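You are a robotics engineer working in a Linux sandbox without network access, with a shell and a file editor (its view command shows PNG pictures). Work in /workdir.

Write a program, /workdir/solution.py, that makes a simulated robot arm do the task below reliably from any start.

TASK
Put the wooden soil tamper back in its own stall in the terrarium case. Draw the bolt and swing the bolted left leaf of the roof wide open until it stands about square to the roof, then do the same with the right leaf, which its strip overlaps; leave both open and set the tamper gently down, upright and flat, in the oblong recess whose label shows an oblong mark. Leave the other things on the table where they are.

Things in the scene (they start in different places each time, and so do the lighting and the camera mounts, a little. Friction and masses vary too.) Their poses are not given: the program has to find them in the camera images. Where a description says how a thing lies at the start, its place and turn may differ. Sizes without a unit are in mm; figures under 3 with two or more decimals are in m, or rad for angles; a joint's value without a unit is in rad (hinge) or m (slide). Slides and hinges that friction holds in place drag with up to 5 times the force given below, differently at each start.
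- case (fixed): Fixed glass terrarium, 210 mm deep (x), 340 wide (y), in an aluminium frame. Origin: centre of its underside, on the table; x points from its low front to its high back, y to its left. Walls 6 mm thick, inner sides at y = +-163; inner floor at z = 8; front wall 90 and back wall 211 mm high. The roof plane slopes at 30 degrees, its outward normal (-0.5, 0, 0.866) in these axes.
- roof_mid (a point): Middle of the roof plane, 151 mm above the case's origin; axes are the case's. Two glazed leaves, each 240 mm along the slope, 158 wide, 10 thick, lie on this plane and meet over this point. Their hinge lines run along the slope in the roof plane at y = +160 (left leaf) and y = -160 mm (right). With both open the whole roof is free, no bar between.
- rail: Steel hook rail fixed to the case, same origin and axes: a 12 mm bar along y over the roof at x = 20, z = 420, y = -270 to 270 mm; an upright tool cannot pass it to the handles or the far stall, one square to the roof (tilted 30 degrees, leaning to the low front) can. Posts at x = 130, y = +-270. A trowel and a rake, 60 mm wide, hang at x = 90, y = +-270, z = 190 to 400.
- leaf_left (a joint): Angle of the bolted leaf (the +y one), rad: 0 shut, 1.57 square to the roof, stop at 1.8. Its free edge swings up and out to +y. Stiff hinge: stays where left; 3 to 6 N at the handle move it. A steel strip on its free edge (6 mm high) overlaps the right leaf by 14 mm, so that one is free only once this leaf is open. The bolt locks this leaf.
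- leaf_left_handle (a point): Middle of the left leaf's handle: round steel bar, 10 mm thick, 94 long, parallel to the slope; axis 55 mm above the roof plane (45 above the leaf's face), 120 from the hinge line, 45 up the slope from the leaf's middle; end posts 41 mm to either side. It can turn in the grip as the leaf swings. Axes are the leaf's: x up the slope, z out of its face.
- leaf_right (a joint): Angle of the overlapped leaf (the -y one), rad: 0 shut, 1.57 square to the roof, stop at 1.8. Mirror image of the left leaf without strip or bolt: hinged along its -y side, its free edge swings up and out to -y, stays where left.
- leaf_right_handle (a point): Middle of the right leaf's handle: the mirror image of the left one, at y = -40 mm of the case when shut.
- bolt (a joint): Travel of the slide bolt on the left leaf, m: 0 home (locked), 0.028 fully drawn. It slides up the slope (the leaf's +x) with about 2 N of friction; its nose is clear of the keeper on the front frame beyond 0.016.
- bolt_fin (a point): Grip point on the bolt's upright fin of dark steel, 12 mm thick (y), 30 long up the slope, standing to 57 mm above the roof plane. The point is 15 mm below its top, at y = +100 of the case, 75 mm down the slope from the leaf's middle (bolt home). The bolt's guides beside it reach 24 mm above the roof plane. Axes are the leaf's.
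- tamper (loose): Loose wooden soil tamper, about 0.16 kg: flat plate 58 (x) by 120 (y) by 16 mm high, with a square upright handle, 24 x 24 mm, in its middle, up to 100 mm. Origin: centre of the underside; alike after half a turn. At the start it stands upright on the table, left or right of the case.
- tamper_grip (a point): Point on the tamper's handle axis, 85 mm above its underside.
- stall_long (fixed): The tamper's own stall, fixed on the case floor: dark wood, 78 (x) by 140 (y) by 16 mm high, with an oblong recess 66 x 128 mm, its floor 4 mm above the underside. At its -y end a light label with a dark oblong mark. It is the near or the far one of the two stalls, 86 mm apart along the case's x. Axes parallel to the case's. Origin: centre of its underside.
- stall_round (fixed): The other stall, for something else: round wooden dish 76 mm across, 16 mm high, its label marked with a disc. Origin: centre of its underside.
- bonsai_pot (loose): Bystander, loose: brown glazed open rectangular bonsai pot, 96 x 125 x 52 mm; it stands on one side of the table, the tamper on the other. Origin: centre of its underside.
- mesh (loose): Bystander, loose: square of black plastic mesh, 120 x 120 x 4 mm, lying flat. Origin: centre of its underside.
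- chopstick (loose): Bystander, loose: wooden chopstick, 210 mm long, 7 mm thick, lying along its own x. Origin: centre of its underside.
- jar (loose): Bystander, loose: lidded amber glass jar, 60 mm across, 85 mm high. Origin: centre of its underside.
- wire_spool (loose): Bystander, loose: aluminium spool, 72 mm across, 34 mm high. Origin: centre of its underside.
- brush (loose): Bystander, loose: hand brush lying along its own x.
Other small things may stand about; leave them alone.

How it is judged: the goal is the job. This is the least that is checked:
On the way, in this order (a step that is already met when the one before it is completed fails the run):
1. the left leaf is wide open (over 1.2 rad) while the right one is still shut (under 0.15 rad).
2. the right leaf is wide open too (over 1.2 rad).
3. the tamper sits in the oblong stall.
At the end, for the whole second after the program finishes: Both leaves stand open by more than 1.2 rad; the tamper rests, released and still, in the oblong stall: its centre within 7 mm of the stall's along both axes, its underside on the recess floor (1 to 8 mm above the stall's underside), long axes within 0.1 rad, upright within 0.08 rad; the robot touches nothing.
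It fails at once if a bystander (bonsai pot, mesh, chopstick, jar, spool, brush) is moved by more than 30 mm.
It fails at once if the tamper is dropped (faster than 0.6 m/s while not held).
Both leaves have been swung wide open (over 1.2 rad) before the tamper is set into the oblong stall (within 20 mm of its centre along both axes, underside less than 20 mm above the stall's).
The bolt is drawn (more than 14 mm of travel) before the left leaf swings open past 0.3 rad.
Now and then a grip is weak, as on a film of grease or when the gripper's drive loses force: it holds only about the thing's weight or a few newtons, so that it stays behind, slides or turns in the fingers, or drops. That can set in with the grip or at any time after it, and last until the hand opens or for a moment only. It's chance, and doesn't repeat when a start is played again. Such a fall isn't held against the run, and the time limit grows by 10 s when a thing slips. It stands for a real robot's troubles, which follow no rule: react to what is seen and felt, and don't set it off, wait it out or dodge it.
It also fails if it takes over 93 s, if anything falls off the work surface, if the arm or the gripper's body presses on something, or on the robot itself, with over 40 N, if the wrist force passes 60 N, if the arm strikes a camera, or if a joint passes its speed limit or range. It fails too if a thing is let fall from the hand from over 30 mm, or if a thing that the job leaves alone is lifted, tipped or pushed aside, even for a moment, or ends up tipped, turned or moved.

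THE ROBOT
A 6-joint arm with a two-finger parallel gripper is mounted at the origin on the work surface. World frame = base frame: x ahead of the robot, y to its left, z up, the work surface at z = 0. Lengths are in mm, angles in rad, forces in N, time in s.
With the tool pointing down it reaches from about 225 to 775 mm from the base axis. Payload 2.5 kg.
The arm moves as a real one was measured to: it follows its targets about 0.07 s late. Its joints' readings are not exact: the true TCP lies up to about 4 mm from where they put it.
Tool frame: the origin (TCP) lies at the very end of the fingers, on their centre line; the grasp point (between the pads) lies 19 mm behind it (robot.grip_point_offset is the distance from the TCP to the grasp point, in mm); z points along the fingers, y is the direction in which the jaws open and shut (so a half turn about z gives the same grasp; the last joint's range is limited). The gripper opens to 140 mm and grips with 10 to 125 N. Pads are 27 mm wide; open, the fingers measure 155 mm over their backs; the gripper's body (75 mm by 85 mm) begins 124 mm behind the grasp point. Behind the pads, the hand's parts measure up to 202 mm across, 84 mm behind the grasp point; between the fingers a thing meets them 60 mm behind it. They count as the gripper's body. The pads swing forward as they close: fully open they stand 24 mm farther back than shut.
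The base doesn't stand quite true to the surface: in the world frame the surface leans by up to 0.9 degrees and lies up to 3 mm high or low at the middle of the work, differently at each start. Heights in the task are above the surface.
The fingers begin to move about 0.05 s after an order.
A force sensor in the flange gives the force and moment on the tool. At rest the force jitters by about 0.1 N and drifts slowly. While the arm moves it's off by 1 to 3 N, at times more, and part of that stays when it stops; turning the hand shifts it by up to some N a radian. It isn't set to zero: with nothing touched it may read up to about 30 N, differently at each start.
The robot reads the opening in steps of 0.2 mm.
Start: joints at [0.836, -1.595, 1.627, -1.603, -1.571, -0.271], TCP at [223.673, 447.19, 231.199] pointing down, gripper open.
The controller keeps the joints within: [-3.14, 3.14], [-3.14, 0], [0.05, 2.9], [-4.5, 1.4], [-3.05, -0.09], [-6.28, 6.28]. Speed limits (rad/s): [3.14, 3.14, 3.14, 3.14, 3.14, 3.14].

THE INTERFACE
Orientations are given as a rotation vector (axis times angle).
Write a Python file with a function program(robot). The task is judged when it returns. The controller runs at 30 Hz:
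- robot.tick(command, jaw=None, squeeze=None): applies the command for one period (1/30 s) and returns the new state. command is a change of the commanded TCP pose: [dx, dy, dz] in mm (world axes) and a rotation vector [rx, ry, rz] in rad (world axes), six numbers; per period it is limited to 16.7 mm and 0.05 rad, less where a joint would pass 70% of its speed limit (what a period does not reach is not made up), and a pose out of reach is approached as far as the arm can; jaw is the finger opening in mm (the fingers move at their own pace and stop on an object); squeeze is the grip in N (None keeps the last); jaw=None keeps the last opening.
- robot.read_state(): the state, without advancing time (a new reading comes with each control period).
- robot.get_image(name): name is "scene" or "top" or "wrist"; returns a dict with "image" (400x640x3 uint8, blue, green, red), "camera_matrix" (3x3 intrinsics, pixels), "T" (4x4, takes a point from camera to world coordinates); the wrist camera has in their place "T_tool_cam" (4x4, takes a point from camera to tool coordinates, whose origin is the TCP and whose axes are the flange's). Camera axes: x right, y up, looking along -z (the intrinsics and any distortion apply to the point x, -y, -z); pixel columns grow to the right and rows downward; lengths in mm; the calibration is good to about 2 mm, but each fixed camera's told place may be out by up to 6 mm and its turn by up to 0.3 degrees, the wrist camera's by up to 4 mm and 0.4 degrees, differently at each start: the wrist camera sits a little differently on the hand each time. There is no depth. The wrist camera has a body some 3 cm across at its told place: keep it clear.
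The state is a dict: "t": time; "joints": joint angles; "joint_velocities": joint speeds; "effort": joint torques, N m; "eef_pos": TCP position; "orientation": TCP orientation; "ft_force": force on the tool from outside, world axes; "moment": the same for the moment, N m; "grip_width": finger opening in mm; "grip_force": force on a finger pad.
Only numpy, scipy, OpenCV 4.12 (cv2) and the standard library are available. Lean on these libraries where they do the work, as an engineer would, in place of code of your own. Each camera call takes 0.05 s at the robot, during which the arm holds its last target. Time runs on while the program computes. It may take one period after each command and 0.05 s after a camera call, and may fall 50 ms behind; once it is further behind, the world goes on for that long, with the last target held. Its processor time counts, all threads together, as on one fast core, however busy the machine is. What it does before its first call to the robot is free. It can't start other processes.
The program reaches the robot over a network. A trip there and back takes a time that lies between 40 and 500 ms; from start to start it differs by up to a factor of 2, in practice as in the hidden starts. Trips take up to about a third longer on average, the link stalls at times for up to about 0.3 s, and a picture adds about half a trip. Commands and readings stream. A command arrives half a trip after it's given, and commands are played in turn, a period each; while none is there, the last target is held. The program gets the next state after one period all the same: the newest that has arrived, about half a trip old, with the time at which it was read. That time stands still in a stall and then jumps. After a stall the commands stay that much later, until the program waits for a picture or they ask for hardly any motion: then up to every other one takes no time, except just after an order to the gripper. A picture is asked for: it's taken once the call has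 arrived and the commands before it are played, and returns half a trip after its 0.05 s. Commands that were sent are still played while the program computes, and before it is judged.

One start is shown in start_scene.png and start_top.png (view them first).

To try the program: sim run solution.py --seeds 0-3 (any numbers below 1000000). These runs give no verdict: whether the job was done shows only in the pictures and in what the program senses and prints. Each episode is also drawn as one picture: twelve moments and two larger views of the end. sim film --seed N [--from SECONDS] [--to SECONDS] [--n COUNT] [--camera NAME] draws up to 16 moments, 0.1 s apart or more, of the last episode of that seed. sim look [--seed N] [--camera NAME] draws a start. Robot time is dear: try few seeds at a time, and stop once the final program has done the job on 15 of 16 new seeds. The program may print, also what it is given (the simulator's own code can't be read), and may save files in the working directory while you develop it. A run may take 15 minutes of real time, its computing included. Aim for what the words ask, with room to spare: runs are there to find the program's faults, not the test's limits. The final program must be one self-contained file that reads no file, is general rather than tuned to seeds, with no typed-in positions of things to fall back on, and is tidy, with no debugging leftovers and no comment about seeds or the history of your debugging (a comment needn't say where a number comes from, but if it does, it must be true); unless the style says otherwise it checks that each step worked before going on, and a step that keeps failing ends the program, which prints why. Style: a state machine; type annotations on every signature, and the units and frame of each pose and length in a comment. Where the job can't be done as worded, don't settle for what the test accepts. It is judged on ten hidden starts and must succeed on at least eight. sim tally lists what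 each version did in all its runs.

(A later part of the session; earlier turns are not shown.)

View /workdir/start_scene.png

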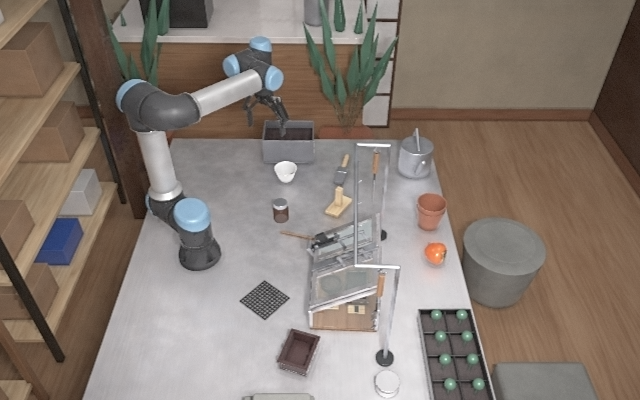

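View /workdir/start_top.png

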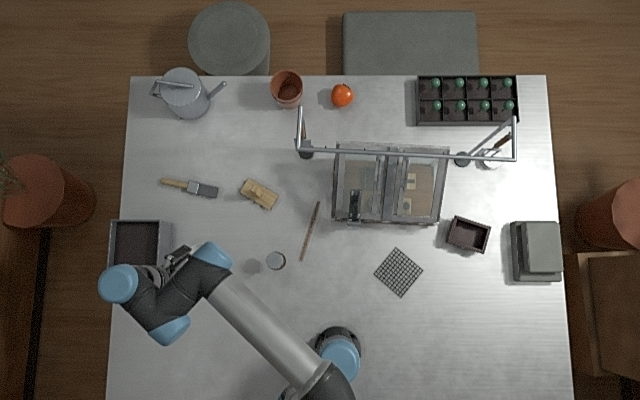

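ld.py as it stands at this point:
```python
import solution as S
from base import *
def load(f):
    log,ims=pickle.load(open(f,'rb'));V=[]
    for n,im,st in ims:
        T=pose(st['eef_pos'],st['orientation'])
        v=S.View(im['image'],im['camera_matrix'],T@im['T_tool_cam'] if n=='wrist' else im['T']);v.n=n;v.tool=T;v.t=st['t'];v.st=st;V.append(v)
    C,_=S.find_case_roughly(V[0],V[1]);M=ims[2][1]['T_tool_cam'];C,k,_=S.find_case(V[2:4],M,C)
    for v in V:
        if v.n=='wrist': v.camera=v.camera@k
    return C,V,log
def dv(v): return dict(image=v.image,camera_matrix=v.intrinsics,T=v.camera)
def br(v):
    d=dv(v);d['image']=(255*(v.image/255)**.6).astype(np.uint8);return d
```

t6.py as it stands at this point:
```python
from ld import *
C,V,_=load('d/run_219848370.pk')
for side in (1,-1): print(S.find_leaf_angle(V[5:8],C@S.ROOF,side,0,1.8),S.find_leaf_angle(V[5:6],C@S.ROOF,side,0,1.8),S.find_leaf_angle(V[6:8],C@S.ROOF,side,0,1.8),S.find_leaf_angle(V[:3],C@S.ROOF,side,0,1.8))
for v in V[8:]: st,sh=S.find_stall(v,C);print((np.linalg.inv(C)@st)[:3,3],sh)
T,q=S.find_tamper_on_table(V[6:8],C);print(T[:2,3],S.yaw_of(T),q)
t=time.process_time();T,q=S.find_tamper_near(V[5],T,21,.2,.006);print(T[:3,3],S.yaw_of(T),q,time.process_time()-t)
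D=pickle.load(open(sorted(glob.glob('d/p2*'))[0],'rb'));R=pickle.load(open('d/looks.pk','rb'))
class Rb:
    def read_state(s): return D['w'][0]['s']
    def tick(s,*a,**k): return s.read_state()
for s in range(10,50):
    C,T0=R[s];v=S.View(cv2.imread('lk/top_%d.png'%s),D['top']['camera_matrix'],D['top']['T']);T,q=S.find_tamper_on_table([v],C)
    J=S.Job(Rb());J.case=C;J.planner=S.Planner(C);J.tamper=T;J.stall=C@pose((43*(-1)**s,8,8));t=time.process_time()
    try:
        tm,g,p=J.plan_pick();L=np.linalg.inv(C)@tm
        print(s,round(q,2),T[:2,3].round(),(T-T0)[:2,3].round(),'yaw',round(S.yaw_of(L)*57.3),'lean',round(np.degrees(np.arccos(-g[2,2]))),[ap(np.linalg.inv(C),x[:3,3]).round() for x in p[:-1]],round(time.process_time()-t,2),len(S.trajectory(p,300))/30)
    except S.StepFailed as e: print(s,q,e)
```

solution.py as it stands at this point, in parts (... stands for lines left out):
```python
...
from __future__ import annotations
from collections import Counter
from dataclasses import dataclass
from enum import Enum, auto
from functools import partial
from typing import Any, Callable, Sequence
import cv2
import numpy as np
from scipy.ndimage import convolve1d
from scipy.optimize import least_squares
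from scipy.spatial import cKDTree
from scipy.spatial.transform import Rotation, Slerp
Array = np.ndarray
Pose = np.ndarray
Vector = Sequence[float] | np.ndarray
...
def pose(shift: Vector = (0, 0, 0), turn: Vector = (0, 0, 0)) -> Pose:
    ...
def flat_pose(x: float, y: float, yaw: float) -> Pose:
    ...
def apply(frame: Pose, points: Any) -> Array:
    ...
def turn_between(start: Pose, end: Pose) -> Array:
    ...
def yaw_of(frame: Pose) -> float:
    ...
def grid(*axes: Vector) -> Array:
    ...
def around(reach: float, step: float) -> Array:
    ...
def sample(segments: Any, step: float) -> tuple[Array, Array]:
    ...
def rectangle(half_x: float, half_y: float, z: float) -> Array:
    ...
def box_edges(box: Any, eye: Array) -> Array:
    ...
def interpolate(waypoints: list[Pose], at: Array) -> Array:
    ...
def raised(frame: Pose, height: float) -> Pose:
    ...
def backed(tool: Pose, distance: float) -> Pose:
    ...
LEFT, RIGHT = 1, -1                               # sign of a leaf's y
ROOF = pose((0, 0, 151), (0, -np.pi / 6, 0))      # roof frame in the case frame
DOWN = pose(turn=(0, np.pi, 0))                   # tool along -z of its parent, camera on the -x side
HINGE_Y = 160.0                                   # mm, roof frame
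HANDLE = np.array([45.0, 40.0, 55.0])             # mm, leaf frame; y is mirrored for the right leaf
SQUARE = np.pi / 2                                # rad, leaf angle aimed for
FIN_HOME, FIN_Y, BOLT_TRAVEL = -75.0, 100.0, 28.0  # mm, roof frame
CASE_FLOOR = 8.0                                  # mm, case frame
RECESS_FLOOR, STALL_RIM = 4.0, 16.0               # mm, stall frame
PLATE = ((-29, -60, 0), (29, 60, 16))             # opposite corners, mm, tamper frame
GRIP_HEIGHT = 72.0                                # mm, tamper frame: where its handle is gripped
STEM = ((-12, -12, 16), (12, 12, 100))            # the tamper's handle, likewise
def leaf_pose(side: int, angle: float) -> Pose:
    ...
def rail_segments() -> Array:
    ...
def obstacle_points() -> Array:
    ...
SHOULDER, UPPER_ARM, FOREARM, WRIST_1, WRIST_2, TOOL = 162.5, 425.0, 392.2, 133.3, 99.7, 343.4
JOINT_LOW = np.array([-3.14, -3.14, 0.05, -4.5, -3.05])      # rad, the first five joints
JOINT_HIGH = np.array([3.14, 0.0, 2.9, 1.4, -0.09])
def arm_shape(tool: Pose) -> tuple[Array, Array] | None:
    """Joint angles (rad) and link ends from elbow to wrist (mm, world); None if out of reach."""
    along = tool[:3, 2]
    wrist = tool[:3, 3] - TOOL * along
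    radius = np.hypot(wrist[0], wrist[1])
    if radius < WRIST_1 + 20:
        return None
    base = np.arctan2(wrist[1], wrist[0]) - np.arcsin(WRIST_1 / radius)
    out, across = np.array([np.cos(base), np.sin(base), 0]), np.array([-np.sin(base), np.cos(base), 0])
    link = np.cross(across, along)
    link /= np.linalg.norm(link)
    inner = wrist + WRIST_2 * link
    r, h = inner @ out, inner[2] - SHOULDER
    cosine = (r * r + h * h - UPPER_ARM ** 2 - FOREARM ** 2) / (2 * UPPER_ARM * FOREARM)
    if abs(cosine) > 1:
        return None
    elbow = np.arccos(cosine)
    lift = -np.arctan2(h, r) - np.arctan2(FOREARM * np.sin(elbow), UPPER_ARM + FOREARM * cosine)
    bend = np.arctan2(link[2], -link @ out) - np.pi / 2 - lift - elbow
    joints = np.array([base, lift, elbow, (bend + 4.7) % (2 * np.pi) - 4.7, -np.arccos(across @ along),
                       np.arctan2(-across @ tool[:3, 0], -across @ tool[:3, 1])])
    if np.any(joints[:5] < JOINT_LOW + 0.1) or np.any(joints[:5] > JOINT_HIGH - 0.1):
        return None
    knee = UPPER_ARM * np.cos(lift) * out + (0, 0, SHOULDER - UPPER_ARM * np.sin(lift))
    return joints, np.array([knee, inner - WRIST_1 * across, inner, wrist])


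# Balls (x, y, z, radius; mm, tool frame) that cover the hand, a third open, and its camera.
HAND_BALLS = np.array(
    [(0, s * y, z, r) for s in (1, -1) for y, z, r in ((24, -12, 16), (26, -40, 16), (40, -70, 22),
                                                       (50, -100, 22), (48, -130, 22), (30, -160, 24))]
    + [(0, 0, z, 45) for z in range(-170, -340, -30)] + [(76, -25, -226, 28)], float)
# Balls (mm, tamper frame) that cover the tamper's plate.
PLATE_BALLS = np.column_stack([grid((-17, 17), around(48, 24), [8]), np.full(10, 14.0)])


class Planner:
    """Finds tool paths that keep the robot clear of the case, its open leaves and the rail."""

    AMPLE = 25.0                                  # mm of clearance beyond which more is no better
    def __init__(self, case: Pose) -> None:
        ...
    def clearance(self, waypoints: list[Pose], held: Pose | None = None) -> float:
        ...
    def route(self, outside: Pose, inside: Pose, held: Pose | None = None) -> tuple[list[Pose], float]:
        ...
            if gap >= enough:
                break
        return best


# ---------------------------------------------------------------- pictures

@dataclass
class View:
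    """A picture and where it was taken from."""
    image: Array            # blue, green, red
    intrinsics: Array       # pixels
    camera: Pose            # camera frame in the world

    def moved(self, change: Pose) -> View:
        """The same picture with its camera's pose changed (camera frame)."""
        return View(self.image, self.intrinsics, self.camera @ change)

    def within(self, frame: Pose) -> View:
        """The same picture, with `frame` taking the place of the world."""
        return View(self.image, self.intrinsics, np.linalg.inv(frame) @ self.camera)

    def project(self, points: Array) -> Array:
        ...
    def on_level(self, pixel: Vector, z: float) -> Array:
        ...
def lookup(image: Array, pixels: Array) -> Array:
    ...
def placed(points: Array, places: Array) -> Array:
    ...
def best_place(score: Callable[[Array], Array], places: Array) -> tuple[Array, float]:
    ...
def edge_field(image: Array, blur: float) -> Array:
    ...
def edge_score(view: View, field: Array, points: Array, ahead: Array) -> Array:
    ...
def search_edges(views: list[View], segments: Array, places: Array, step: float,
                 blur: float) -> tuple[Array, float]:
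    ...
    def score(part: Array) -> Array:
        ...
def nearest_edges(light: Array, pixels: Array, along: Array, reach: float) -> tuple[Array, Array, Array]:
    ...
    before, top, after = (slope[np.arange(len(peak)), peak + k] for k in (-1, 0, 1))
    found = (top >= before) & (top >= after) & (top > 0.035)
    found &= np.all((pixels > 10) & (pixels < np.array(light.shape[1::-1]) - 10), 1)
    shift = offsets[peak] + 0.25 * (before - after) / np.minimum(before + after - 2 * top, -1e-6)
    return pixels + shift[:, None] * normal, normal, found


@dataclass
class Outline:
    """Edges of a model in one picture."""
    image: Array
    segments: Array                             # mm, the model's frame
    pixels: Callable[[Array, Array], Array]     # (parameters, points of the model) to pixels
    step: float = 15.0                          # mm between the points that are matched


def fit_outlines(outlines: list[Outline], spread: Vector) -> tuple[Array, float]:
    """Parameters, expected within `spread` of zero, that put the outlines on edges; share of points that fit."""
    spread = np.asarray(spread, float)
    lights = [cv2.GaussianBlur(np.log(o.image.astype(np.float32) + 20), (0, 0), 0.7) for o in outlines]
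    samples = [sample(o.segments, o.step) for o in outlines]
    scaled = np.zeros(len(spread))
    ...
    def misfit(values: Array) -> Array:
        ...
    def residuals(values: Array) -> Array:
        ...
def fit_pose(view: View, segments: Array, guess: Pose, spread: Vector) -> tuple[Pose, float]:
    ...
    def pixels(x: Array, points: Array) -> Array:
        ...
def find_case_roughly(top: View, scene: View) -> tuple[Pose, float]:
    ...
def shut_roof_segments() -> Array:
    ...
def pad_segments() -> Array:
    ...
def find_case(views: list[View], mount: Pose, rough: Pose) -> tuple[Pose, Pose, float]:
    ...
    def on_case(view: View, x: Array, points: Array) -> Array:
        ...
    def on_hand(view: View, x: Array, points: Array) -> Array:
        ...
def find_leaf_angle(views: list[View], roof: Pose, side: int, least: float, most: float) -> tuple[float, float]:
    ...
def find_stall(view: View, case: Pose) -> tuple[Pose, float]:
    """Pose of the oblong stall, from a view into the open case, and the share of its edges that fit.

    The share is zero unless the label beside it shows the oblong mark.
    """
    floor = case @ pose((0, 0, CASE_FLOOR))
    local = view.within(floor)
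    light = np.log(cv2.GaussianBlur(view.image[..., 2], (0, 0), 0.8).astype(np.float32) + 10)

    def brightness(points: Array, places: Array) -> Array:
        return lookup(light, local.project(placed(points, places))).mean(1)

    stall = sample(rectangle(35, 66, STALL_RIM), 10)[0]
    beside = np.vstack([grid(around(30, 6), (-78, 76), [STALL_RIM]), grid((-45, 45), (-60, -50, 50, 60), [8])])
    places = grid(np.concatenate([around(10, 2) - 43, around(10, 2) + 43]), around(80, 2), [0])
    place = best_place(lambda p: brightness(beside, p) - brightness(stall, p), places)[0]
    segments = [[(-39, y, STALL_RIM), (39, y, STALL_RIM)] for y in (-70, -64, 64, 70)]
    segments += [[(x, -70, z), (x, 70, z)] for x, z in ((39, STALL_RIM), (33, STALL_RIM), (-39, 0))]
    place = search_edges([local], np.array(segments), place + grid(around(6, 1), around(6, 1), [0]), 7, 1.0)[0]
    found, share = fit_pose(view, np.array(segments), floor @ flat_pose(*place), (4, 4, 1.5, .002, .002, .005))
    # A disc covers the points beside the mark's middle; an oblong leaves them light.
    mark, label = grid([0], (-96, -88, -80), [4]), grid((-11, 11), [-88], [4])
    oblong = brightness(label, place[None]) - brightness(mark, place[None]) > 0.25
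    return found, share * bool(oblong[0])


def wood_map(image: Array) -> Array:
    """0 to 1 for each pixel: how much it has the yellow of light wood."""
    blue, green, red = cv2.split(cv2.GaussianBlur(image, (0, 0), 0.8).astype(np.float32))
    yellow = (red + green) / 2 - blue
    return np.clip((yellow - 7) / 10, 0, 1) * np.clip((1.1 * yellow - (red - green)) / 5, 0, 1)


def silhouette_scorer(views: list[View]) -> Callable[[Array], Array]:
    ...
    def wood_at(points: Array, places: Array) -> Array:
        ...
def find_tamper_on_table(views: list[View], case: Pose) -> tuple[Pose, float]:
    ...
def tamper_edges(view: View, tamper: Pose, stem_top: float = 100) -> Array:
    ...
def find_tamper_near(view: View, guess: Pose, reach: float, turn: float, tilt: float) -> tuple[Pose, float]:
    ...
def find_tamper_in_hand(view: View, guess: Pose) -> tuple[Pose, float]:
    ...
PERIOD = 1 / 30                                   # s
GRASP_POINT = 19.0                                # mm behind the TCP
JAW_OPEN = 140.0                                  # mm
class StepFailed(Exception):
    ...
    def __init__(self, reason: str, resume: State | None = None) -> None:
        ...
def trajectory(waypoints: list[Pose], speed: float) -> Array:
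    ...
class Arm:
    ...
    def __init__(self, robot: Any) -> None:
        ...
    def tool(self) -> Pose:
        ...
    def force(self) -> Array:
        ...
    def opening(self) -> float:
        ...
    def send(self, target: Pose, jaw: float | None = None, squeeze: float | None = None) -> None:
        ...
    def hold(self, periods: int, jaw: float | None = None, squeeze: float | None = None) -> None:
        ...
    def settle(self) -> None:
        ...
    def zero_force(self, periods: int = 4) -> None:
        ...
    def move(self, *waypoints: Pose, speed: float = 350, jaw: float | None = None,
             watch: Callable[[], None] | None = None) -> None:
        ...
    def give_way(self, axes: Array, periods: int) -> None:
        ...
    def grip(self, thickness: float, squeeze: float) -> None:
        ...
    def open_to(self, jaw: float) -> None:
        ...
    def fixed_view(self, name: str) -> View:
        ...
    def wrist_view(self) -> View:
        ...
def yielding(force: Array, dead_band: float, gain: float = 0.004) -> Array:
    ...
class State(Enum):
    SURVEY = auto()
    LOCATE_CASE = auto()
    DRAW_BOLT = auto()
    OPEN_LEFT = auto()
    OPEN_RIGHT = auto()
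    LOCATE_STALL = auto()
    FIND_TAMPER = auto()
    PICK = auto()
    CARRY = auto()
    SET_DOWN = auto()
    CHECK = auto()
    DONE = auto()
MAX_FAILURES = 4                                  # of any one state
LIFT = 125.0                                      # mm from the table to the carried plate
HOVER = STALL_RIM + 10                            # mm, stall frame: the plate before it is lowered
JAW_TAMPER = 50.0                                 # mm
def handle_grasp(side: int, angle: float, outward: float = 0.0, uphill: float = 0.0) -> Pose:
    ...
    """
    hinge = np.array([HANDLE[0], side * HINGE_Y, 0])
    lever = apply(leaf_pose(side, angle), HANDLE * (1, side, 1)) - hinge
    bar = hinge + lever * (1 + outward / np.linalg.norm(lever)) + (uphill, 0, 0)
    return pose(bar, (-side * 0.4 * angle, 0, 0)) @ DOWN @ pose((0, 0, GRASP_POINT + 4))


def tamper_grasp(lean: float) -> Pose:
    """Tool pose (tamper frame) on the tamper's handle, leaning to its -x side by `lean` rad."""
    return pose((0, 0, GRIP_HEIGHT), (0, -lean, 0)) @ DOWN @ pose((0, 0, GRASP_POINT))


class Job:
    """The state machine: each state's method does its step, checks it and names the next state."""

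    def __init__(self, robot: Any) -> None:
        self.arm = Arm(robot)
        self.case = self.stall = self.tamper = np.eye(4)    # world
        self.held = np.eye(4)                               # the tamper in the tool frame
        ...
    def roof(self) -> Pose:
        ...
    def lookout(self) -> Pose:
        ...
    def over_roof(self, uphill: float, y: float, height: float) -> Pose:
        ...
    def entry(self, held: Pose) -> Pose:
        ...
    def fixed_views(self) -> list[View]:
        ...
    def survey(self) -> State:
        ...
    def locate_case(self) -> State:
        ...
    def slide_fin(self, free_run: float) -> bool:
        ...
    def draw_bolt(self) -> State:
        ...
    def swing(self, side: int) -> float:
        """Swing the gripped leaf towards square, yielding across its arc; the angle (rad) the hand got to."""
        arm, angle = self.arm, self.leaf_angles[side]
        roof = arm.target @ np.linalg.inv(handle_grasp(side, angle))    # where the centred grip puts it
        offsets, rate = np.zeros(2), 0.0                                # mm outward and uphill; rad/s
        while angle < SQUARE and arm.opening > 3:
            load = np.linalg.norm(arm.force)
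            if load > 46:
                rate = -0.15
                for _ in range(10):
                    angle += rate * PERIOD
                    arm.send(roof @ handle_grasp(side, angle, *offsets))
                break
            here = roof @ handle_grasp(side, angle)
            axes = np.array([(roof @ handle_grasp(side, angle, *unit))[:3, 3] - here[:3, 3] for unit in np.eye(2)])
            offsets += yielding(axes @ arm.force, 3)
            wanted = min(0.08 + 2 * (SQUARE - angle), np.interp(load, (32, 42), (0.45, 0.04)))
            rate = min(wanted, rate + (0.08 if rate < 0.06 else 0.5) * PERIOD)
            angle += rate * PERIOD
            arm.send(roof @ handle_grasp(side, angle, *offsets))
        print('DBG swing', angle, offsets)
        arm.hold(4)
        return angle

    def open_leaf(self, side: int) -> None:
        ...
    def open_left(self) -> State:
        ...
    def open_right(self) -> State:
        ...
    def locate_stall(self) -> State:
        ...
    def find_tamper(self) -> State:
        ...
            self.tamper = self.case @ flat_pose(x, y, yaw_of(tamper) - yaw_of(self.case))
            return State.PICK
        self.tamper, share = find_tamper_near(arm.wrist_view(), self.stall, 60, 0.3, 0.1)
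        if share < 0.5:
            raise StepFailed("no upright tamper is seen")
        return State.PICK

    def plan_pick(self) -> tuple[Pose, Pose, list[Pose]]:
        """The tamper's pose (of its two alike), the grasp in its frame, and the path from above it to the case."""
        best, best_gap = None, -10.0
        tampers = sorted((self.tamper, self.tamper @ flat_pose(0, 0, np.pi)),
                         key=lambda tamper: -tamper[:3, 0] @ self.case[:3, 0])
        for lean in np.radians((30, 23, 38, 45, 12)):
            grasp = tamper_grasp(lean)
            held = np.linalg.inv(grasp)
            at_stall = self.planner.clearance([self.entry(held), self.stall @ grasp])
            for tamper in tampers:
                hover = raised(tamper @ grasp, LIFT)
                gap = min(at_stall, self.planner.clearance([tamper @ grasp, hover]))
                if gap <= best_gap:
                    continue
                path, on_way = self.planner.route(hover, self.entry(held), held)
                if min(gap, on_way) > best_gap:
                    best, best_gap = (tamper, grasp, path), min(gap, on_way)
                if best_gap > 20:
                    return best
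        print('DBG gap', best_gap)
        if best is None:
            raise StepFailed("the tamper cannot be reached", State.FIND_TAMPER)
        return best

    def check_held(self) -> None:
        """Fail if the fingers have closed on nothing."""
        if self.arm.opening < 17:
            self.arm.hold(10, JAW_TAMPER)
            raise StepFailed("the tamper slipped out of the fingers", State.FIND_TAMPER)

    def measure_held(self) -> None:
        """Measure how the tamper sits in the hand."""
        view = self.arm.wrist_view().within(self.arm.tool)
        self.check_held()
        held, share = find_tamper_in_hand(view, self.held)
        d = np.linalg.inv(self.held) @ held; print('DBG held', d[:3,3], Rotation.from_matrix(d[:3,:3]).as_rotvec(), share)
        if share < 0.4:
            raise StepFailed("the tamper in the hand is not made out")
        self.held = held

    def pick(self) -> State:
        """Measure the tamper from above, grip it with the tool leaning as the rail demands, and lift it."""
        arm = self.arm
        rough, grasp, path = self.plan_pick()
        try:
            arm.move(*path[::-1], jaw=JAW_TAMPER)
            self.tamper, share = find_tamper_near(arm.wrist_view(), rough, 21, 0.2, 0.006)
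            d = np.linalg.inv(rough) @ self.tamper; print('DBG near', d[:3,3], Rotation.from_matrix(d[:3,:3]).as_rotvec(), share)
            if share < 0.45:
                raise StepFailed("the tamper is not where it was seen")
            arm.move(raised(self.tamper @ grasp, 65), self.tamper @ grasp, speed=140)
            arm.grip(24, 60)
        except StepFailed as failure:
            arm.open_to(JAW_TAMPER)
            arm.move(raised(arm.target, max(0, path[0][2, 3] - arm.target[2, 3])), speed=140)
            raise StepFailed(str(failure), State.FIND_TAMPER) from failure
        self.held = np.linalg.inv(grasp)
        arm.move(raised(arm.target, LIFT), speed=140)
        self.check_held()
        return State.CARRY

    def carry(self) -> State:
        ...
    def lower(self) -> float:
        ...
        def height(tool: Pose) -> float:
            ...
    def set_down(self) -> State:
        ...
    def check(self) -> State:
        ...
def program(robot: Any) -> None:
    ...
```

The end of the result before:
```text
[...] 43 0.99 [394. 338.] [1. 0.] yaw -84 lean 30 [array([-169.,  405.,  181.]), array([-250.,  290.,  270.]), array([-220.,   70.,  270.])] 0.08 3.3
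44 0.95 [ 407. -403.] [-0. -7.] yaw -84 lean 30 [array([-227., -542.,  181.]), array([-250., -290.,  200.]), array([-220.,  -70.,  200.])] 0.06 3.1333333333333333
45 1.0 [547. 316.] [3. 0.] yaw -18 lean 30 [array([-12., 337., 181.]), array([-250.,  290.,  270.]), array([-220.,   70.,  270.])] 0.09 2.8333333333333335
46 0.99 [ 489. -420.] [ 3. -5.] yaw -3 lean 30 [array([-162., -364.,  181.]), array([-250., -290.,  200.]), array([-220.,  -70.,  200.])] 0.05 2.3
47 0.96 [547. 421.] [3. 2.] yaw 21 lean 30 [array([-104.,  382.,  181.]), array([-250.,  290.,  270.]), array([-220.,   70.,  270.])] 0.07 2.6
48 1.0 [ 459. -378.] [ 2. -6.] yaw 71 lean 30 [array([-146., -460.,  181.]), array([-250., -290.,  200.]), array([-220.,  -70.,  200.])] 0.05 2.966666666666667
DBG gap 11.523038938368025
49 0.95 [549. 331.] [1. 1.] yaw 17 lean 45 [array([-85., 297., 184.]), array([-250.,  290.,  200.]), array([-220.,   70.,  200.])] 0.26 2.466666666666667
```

```bash
cd /workdir; cat > t7.py <<'E'
from ld import *
C,V,_=load('d/run_219848370.pk')
st,sh=S.find_stall(V[9],C)
seg=np.vstack([S.rectangle(39,70,16),S.rectangle(33,64,16),S.rectangle(39,70,0)[2:3]])
lab=np.vstack([S.rectangle(29,17,3),S.rectangle(7,13,3)])+(0,-89,0)
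o=[]
for v in V[8:]:
    for g,c in((S.rectangle(29,17,3)+(0,-89,0),0),(S.rectangle(7,13,3)+(0,-89,0),0)):
        T,q=S.fit_pose(v,g,st,(4,4,.01,1e-4,1e-4,1e-4));print((np.linalg.inv(st)@T)[:3,3],q)
    im=draw(br(v),np.vstack([seg,lab]),st,6);u=(v.project(st[:3,3])*6).astype(int);im0=cv2.resize(br(v)['image'],None,fx=6,fy=6,interpolation=2)
    o.append(np.hstack([i[u[1]-280:u[1]+280,u[0]-600:u[0]+420] for i in(im,im0)]))
cv2.imwrite('m.png',np.vstack(o))
E
python3 t7.py
```

View /workdir/m.png

```text
[ 0.19  -0.936 -0.   ] 0.8846153846153846
[0.483 2.944 0.   ] 0.8333333333333334
[ 0.879 -1.223 -0.   ] 0.8461538461538461
[ 0.782 -0.921  0.   ] 1.0
[ 1.432 -1.731 -0.   ] 1.0
[ 1.437 -0.594  0.   ] 0.8333333333333334
```

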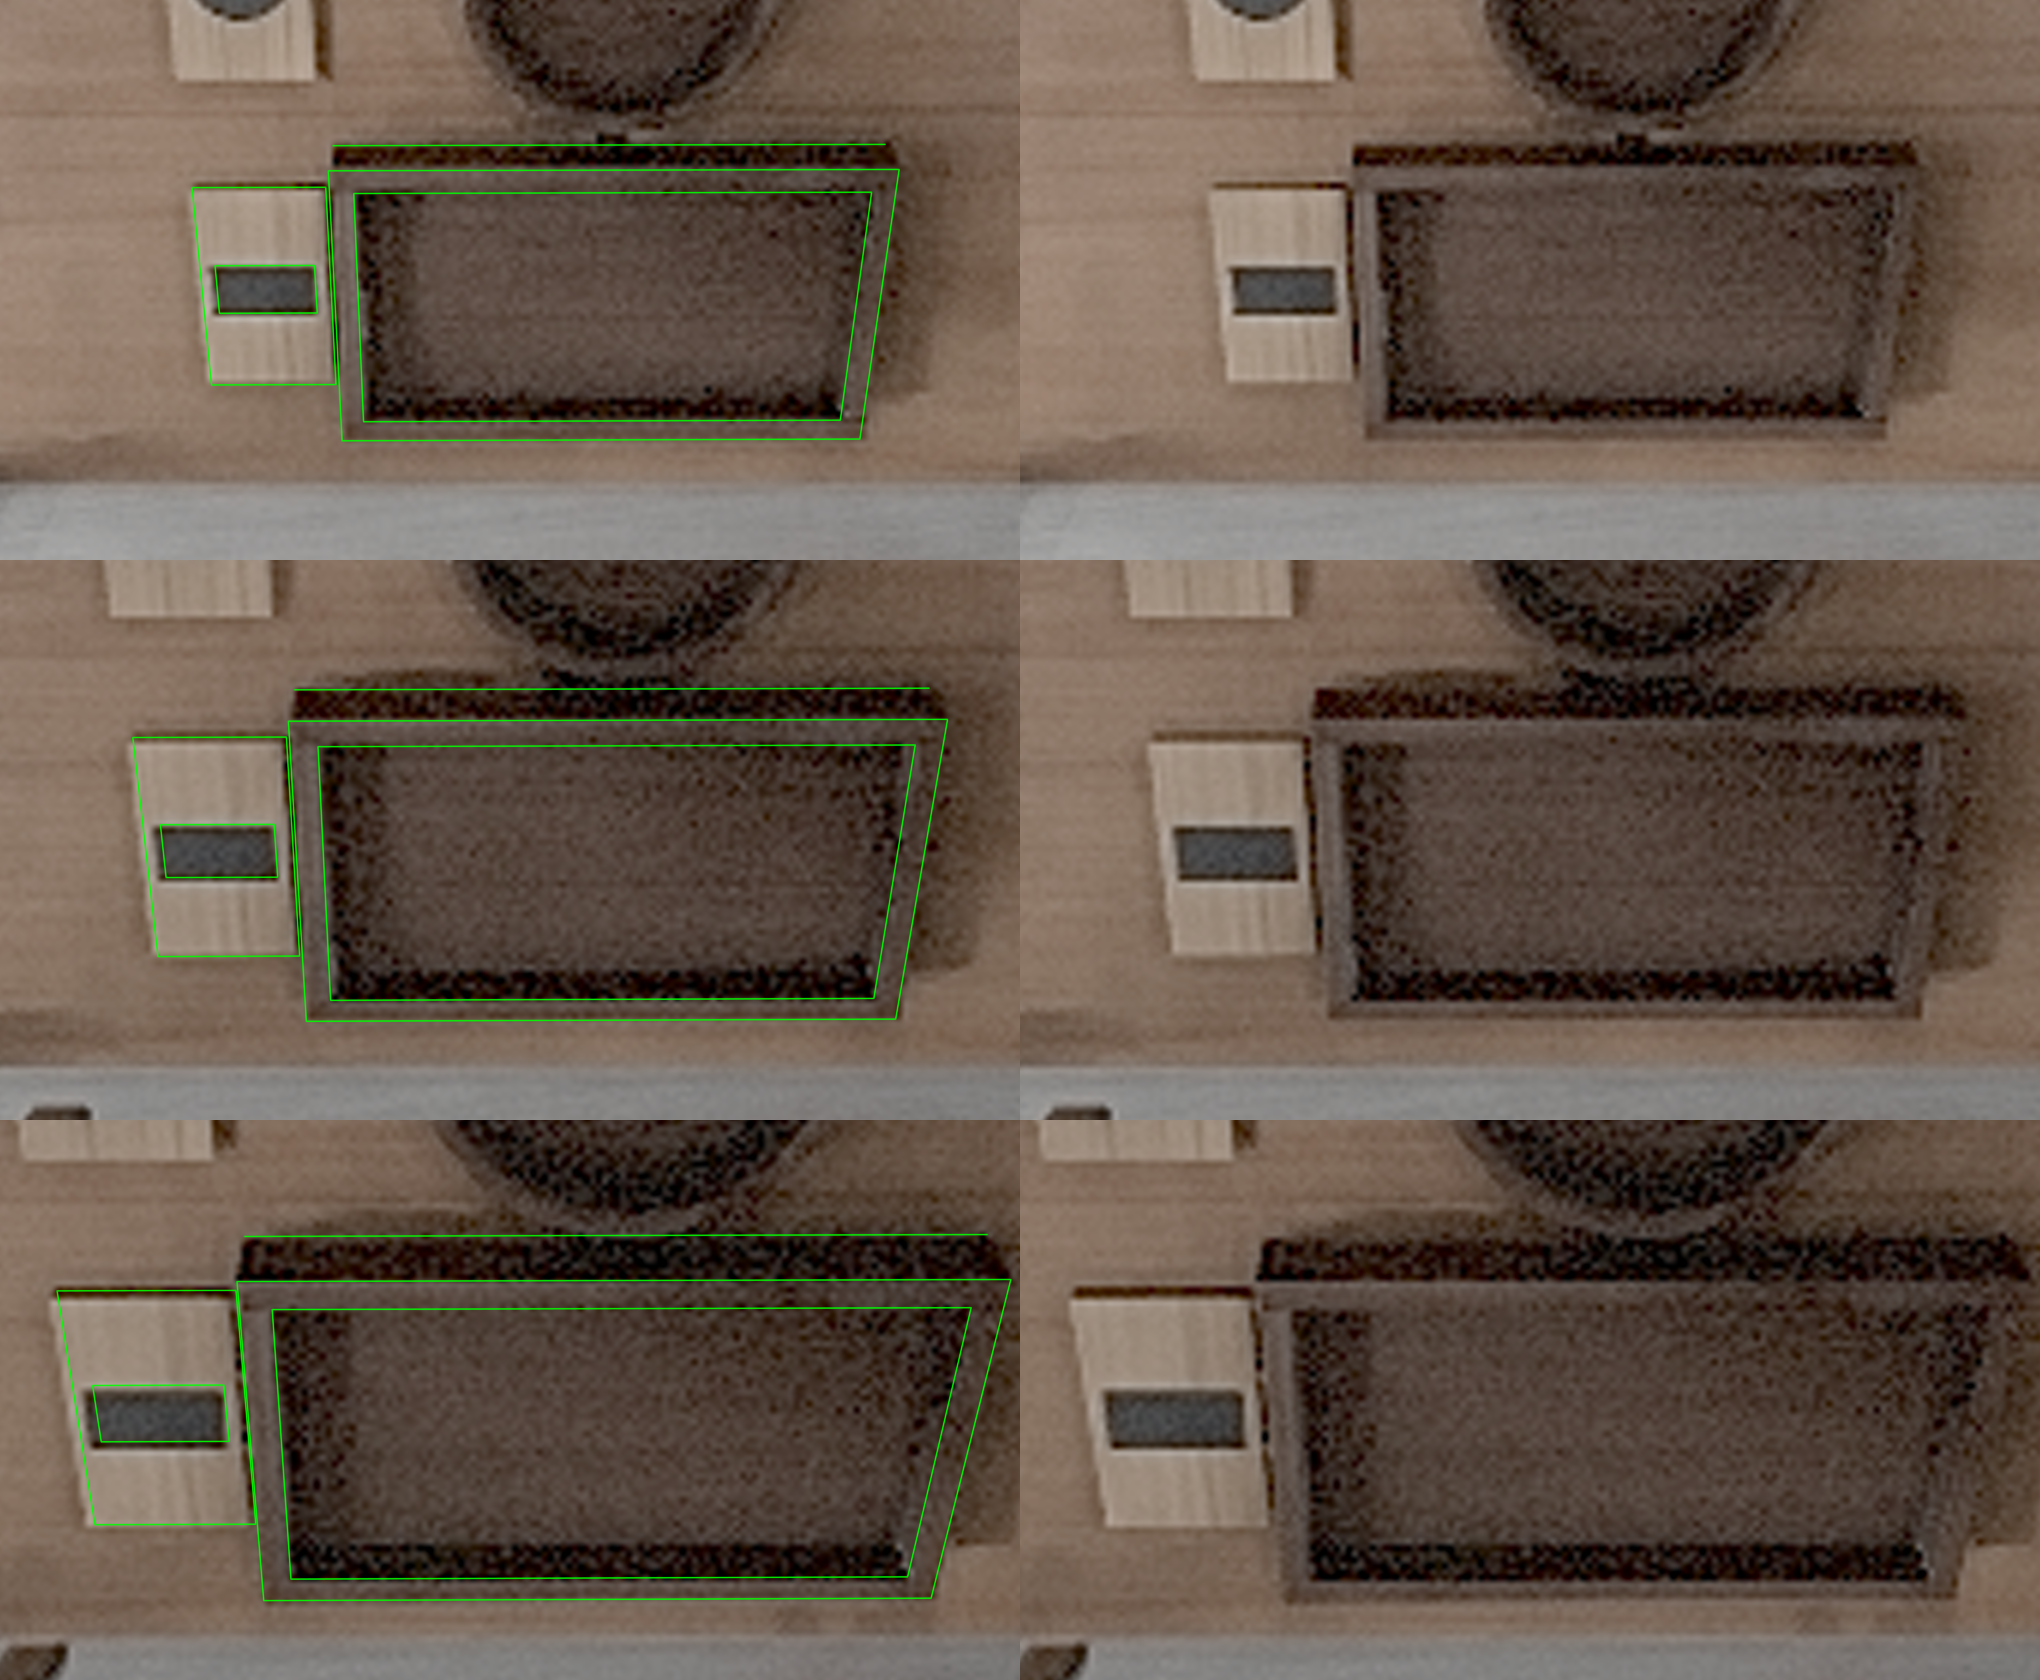

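```bash
cd /workdir; cat > ed.py <<'E'
s=open('solution.py').read()
def between(a,b,new):
    global s
    i=s.index(a);j=s.index(b,i) if b else len(s);s=s[:i]+new+s[j:]
def rep(a,b):
    global s
    assert s.count(a)==1,a
    s=s.replace(a,b)
def save(): open('solution.py','w').write(s)
E
cat > e1.py <<'E'
exec(open('ed.py').read())
between("    stall = sample(rectangle(35","def wood_map",'''    def contrast(places: Array) -> Array:
        return (brightness(beside, places) - brightness(rim, places)
                + brightness(label, places) - brightness(mark, places))

    at_label = np.array([0, -90, 0])
    rim = sample(rectangle(35, 66, STALL_RIM), 12)[0]
    beside = np.vstack([grid(around(30, 10), (-77, 76), [8]), grid((-50, 47), (-60, -50, 50, 60), [8])])
    mark = grid((-3, 3), around(10, 5), [3]) + at_label
    label = grid((-24, -11, 11, 24), around(12, 6), [3]) + at_label
    place = best_place(contrast, grid(around(56, 2), around(70, 2), [0]))[0]
    edges = np.vstack([rectangle(39, 70, STALL_RIM), rectangle(33, 64, STALL_RIM),
                       rectangle(28, 17, 3) + at_label, rectangle(7, 14, 3) + at_label])
    place = search_edges([local], edges, place + grid(around(4, 0.5), around(4, 0.5), [0]), 7, 0.8)[0]
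    stall, share = fit_pose(view, edges, floor @ flat_pose(*place), (2, 2, 1.5, 0.002, 0.002, 0.005))
    # A disc would cover the points to either side of the mark's middle; an oblong leaves them light.
    flanks = grid((-10, 10), [0], [3]) + at_label
    oblong = (brightness(flanks, place[None]) - brightness(mark, place[None]))[0] > 0.2
    return stall, share if oblong else 0.0


''')
rep("np.full(10, 14.0)","np.full(10, 22.0)")
rep("# Balls (mm, tamper frame) that cover the tamper's plate.","# Balls (mm, tamper frame) that cover the tamper's plate, with room for it to slide in the grip.")
rep("def tamper_grasp(",'''def lift_path(grasp: Pose, slant: float) -> list[Pose]:
    """Tool poses (world) from a grasp on the tamper: straight up, then on up and `slant` mm along its lean."""
    lean = grasp[:3, 2] * (-1, -1, 0)
    return [grasp, raised(grasp, 55), pose(slant * lean / np.linalg.norm(lean)) @ raised(grasp, LIFT)]


def tamper_grasp(''')
between("    def plan_pick(","    def check_held",'''    def plan_pick(self) -> PickPlan:
        """Choose the side and the lean from which the tamper can be both picked up and set down."""
        best, best_gap = None, -10.0
        tampers = sorted((self.tamper, self.tamper @ flat_pose(0, 0, np.pi)),
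                         key=lambda tamper: -tamper[:3, 0] @ self.case[:3, 0])
        for slant, lean in grid((0, 60), np.radians((30, 23, 38, 45, 12))):
            grasp = tamper_grasp(lean)
            held = np.linalg.inv(grasp)
            at_stall = self.planner.clearance([self.entry(held), self.stall @ grasp])
            for tamper in tampers:
                lift = lift_path(tamper @ grasp, slant)
                gap = min(at_stall, self.planner.clearance(lift))
                if gap <= best_gap:
                    continue
                path, on_way = self.planner.route(lift[-1], self.entry(held), held)
                if min(gap, on_way) > best_gap:
                    best, best_gap = PickPlan(tamper, grasp, slant, path), min(gap, on_way)
                if best_gap > 18:
                    return best
        print('DBG gap', best_gap)
        if best is None:
            raise StepFailed("the tamper cannot be reached", State.FIND_TAMPER)
        return best

''')
rep("class Job:",'''@dataclass
class PickPlan:
    """How to fetch the tamper."""
    tamper: Pose            # world; of its two poses a half turn apart, the one to grip it in
    grasp: Pose             # tool in the tamper frame
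    slant: float            # mm, see lift_path
    path: list[Pose]        # tool waypoints (world) from above the tamper to the case


class Job:''')
between("        rough, grasp, path = self.plan_pick()","        self.check_held()\n        return State.CARRY",'''        plan = self.plan_pick()
        try:
            arm.move(*plan.path[::-1], jaw=JAW_TAMPER)
        except StepFailed as failure:
            raise StepFailed(str(failure), State.FIND_TAMPER) from failure
        self.tamper, share = find_tamper_near(arm.wrist_view(), plan.tamper, 21, 0.2, 0.006)
        d = np.linalg.inv(plan.tamper) @ self.tamper; print('DBG near', d[:3,3], Rotation.from_matrix(d[:3,:3]).as_rotvec(), share)
        if share < 0.45:
            raise StepFailed("the tamper is not where it was seen", State.FIND_TAMPER)
        lift = lift_path(self.tamper @ plan.grasp, plan.slant)
        try:
            arm.move(*lift[::-1], speed=140)
            arm.grip(24, 60)
        except StepFailed as failure:
            arm.open_to(JAW_TAMPER)
            arm.move(*lift[1:], speed=140)
            raise StepFailed(str(failure), State.FIND_TAMPER) from failure
        self.held = np.linalg.inv(plan.grasp)
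        arm.move(*lift_path(arm.target, plan.slant)[1:], speed=140)
''')
rep("if load > 46:","if load > 44:");rep("(32, 42), (0.45, 0.04)","(33, 41), (0.45, 0.03)")
save()
E
python3 e1.py; sed -i "s/tm,g,p=J.plan_pick();/P=J.plan_pick();tm,g,p=P.tamper,P.grasp,P.path;print(P.slant,end=' ');/" t6.py; python3 t6.py | awk 'NR<8 || /^60|DBG|cannot/'; cat solution.py wrap.py > dev.py; sim run dev.py --seeds 1-3
```

```text
(1.57, 0.34023772432441496) (1.57, 0.2528687328895795) (1.57, 0.38392222004183263) (0.05, 0.3051679483801249)
(1.55, 0.38699466210608596) (1.5, 0.3345470534307251) (1.54, 0.4383663198698924) (0.0, 0.2897313227892267)
[43.685 10.411  8.822] 0.7792207792207793
[44.475 10.125  8.33 ] 0.7662337662337663
[44.434  9.806  8.915] 0.7922077922077922
[ 523.959 -368.808] 2.356194490192345 0.824461817741394
[ 533.164 -376.813   -7.383] 2.458263970338056 0.6296296296296297 0.08626932100000007
DBG gap 10.991368890150625
60.0 37 1.0 [ 532. -319.] [ 4. -6.] yaw 5 lean 38 [array([ -58., -278.,  182.]), array([-150., -290.,  410.]), array([-120.,  -70.,  410.])] 0.25 2.8666666666666667
DBG gap 11.294865976412616
60.0 49 0.95 [549. 331.] [1. 1.] yaw -163 lean 12 [array([-44., 309., 178.]), array([-250.,  290.,  200.]), array([-220.,   70.,  200.])] 0.34 4.266666666666667
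seed 1: ran (56.83 s, 1.11 s of it while the program computed)
  peaks (forces smoothed over 0.04 s; joint_speed as a share of its limit): {'wrist_N': 28.03, 'joint_speed': 0.52}
  printed:
      0.0 s  SURVEY
    DBG rough [524. -48.   0.] 0.1199999999999998 0.4989323162288015
      0.0 s  LOCATE_CASE
    DBG fine [527.854 -55.01   -1.522] [-0.007 -0.003  0.15 ] [ 4.208  2.546 -3.733] 0.7270742358078602
      4.8 s  DRAW_BOLT
     10.5 s  OPEN_LEFT
    DBG swing 1.5723205834227032 [1.842 0.839]
    DBG leaf 1.6423205834227035 0.2773436584760897 (1.6400000000000001, 0.27666407716484465)
     21.7 s  OPEN_RIGHT
    DBG swing 1.5723205834227032 [ 4.636 -0.651]
    DBG leaf 1.5223205834227034 0.3314083337595155 (1.52, 0.33310265848245785)
     33.0 s  LOCATE_STALL
    DBG stall [ 39.624 -11.873   9.421] 0.8896103896103896
     34.8 s  FIND_TAMPER
    DBG tamper [381.798 428.527] 1.0071975511965976 0.5128166675567627
     35.3 s  PICK
    DBG near [ -1.575 -11.392   1.428] [ 0.009  0.002 -0.016] 0.552
     43.3 s  CARRY
    DBG held [-0.345  0.232  2.786] [0.003 0.028 0.008] 0.7303370786516854
    DBG route 25.0 [array([-57., 497., 182.]), array([-150.,  290.,  410.]), array([-120.,   70.,  410.]), array([-27.,  -0., 188.])]
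    DBG held [-0.469  0.029  0.035] [0.002 0.021 0.008] 0.7865168539325843
     48.6 s  SET_DOWN
    DBG held [ 0.385 -0.05  -0.051] [-0.001 -0.012 -0.002] 0.7415730337078652
    DBG down 2.790060410457791
     55.0 s  CHECK
    DBG check [-3.623 -0.021 -1.518] [-0.004  0.007 -0.014] 0.688
     55.5 s  both leaves are open and the tamper stands in its stall
    LOG d/run_220226636.pk
seed 2: ran (56.92 s, 0.88 s of it while the program computed)
  peaks (forces smoothed over 0.04 s; joint_speed as a share of its limit): {'wrist_N': 33.0, 'joint_speed': 0.52}
  printed:
      0.0 s  SURVEY
    DBG rough [560. -92.   0.] -0.1150000000000001 0.46707686727094905
      0.0 s  LOCATE_CASE
    DBG fine [562.85  -92.485  -0.889] [ 0.005  0.004 -0.11 ] [ 0.804  3.414 -2.684] 0.759825327510917
      4.7 s  DRAW_BOLT
     10.7 s  OPEN_LEFT
    DBG swing 1.5723205834227032 [ 2.072 -0.555]
    DBG leaf 1.5623205834227034 0.29902107424171026 (1.57, 0.2994862680307508)
     21.9 s  OPEN_RIGHT
    DBG swing 1.5723205834227032 [ 4.884 -1.99 ]
    DBG leaf 1.5623205834227034 0.37360068950590186 (1.56, 0.3739586685202392)
     33.6 s  LOCATE_STALL
    DBG stall [42.465  3.067  8.685] 0.8636363636363636
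     35.6 s  FIND_TAMPER
    DBG tamper [ 386.282 -314.321] 0.1417993877991494 0.7269594669342041
     36.1 s  PICK
    DBG near [ 0.733  2.666 -3.732] [-0.    -0.006  0.016] 0.648
     43.7 s  CARRY
    DBG held [ 1.849 -0.155 -1.639] [ 0.001 -0.031 -0.012] 0.5955056179775281
    DBG route 25.0 [array([-201., -250.,  177.]), array([-250., -290.,  200.]), array([-220.,  -70.,  200.]), array([-26.,   0., 192.])]
    DBG held [ 0.748 -0.073 -0.603] [-0.004  0.031  0.012] 0.6404494382022472
     48.0 s  SET_DOWN
    DBG held [-0.654 -0.04   0.669] [ 0.003  0.026 -0.001] 0.6292134831460674
    DBG down 1.4676859714416821
     55.2 s  CHECK
    DBG check [-2.626  0.571 -1.396] [ 0.013 -0.016  0.011] 0.704
     55.6 s  both leaves are open and the tamper stands in its stall
    LOG d/run_220222505.pk
seed 3: ran (56.87 s, 1.14 s of it while the program computed)
  peaks (forces smoothed over 0.04 s; joint_speed as a share of its limit): {'wrist_N': 38.27, 'joint_speed': 0.52}
  printed:
      0.0 s  SURVEY
    DBG rough [516. -16.   0.] 0.014999999999999888 0.4836048810850418
      0.0 s  LOCATE_CASE
    DBG fine [522.135 -10.846  -1.131] [-0.001 -0.008  0.036] [ 0.966  0.511 -5.149] 0.8165938864628821
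      4.6 s  DRAW_BOLT
     10.6 s  OPEN_LEFT
    DBG swing 1.5723205834227032 [ 2.207 -0.921]
    DBG leaf 1.5423205834227034 0.3554440355228903 (1.54, 0.3551492851141845)
     21.9 s  OPEN_RIGHT
    DBG swing 1.5723205834227032 [ 4.917 -1.562]
    DBG leaf 1.6023205834227034 0.3441818414410669 (1.6, 0.34365652488892806)
     33.2 s  LOCATE_STALL
    DBG stall [ 44.839 -10.076   8.642] 0.8831168831168831
     35.1 s  FIND_TAMPER
    DBG tamper [468.049 356.352] 0.7053981633974482 0.48994317650794983
     35.7 s  PICK
    DBG near [ 4.663  4.32  -1.734] [-0.    -0.004  0.035] 0.6
     43.4 s  CARRY
    DBG held [ 0.433 -0.127 -2.147] [-0.004  0.018  0.004] 0.6853932584269663
    DBG route 25.0 [array([-32., 381., 179.]), array([-150.,  290.,  410.]), array([-120.,   70.,  410.]), array([-27.,  -0., 193.])]
    DBG held [ 0.789 -0.008 -0.428] [ 0.003 -0.044 -0.011] 0.6629213483146067
     48.4 s  SET_DOWN
    DBG held [-0.672 -0.037  0.72 ] [0.003 0.004 0.005] 0.7752808988764045
    DBG down 2.2351018438741477
     55.1 s  CHECK
    DBG check [-0.25   0.612 -2.504] [ 0.004 -0.012 -0.   ] 0.72
     55.5 s  both leaves are open and the tamper stands in its stall
    LOG d/run_220223936.pk
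seed 1 drawn, picture: /workdir/pics/film_9_1.png
seed 2 drawn, picture: /workdir/pics/film_9_2.png
seed 3 drawn, picture: /workdir/pics/film_9_3.png
3 run
```

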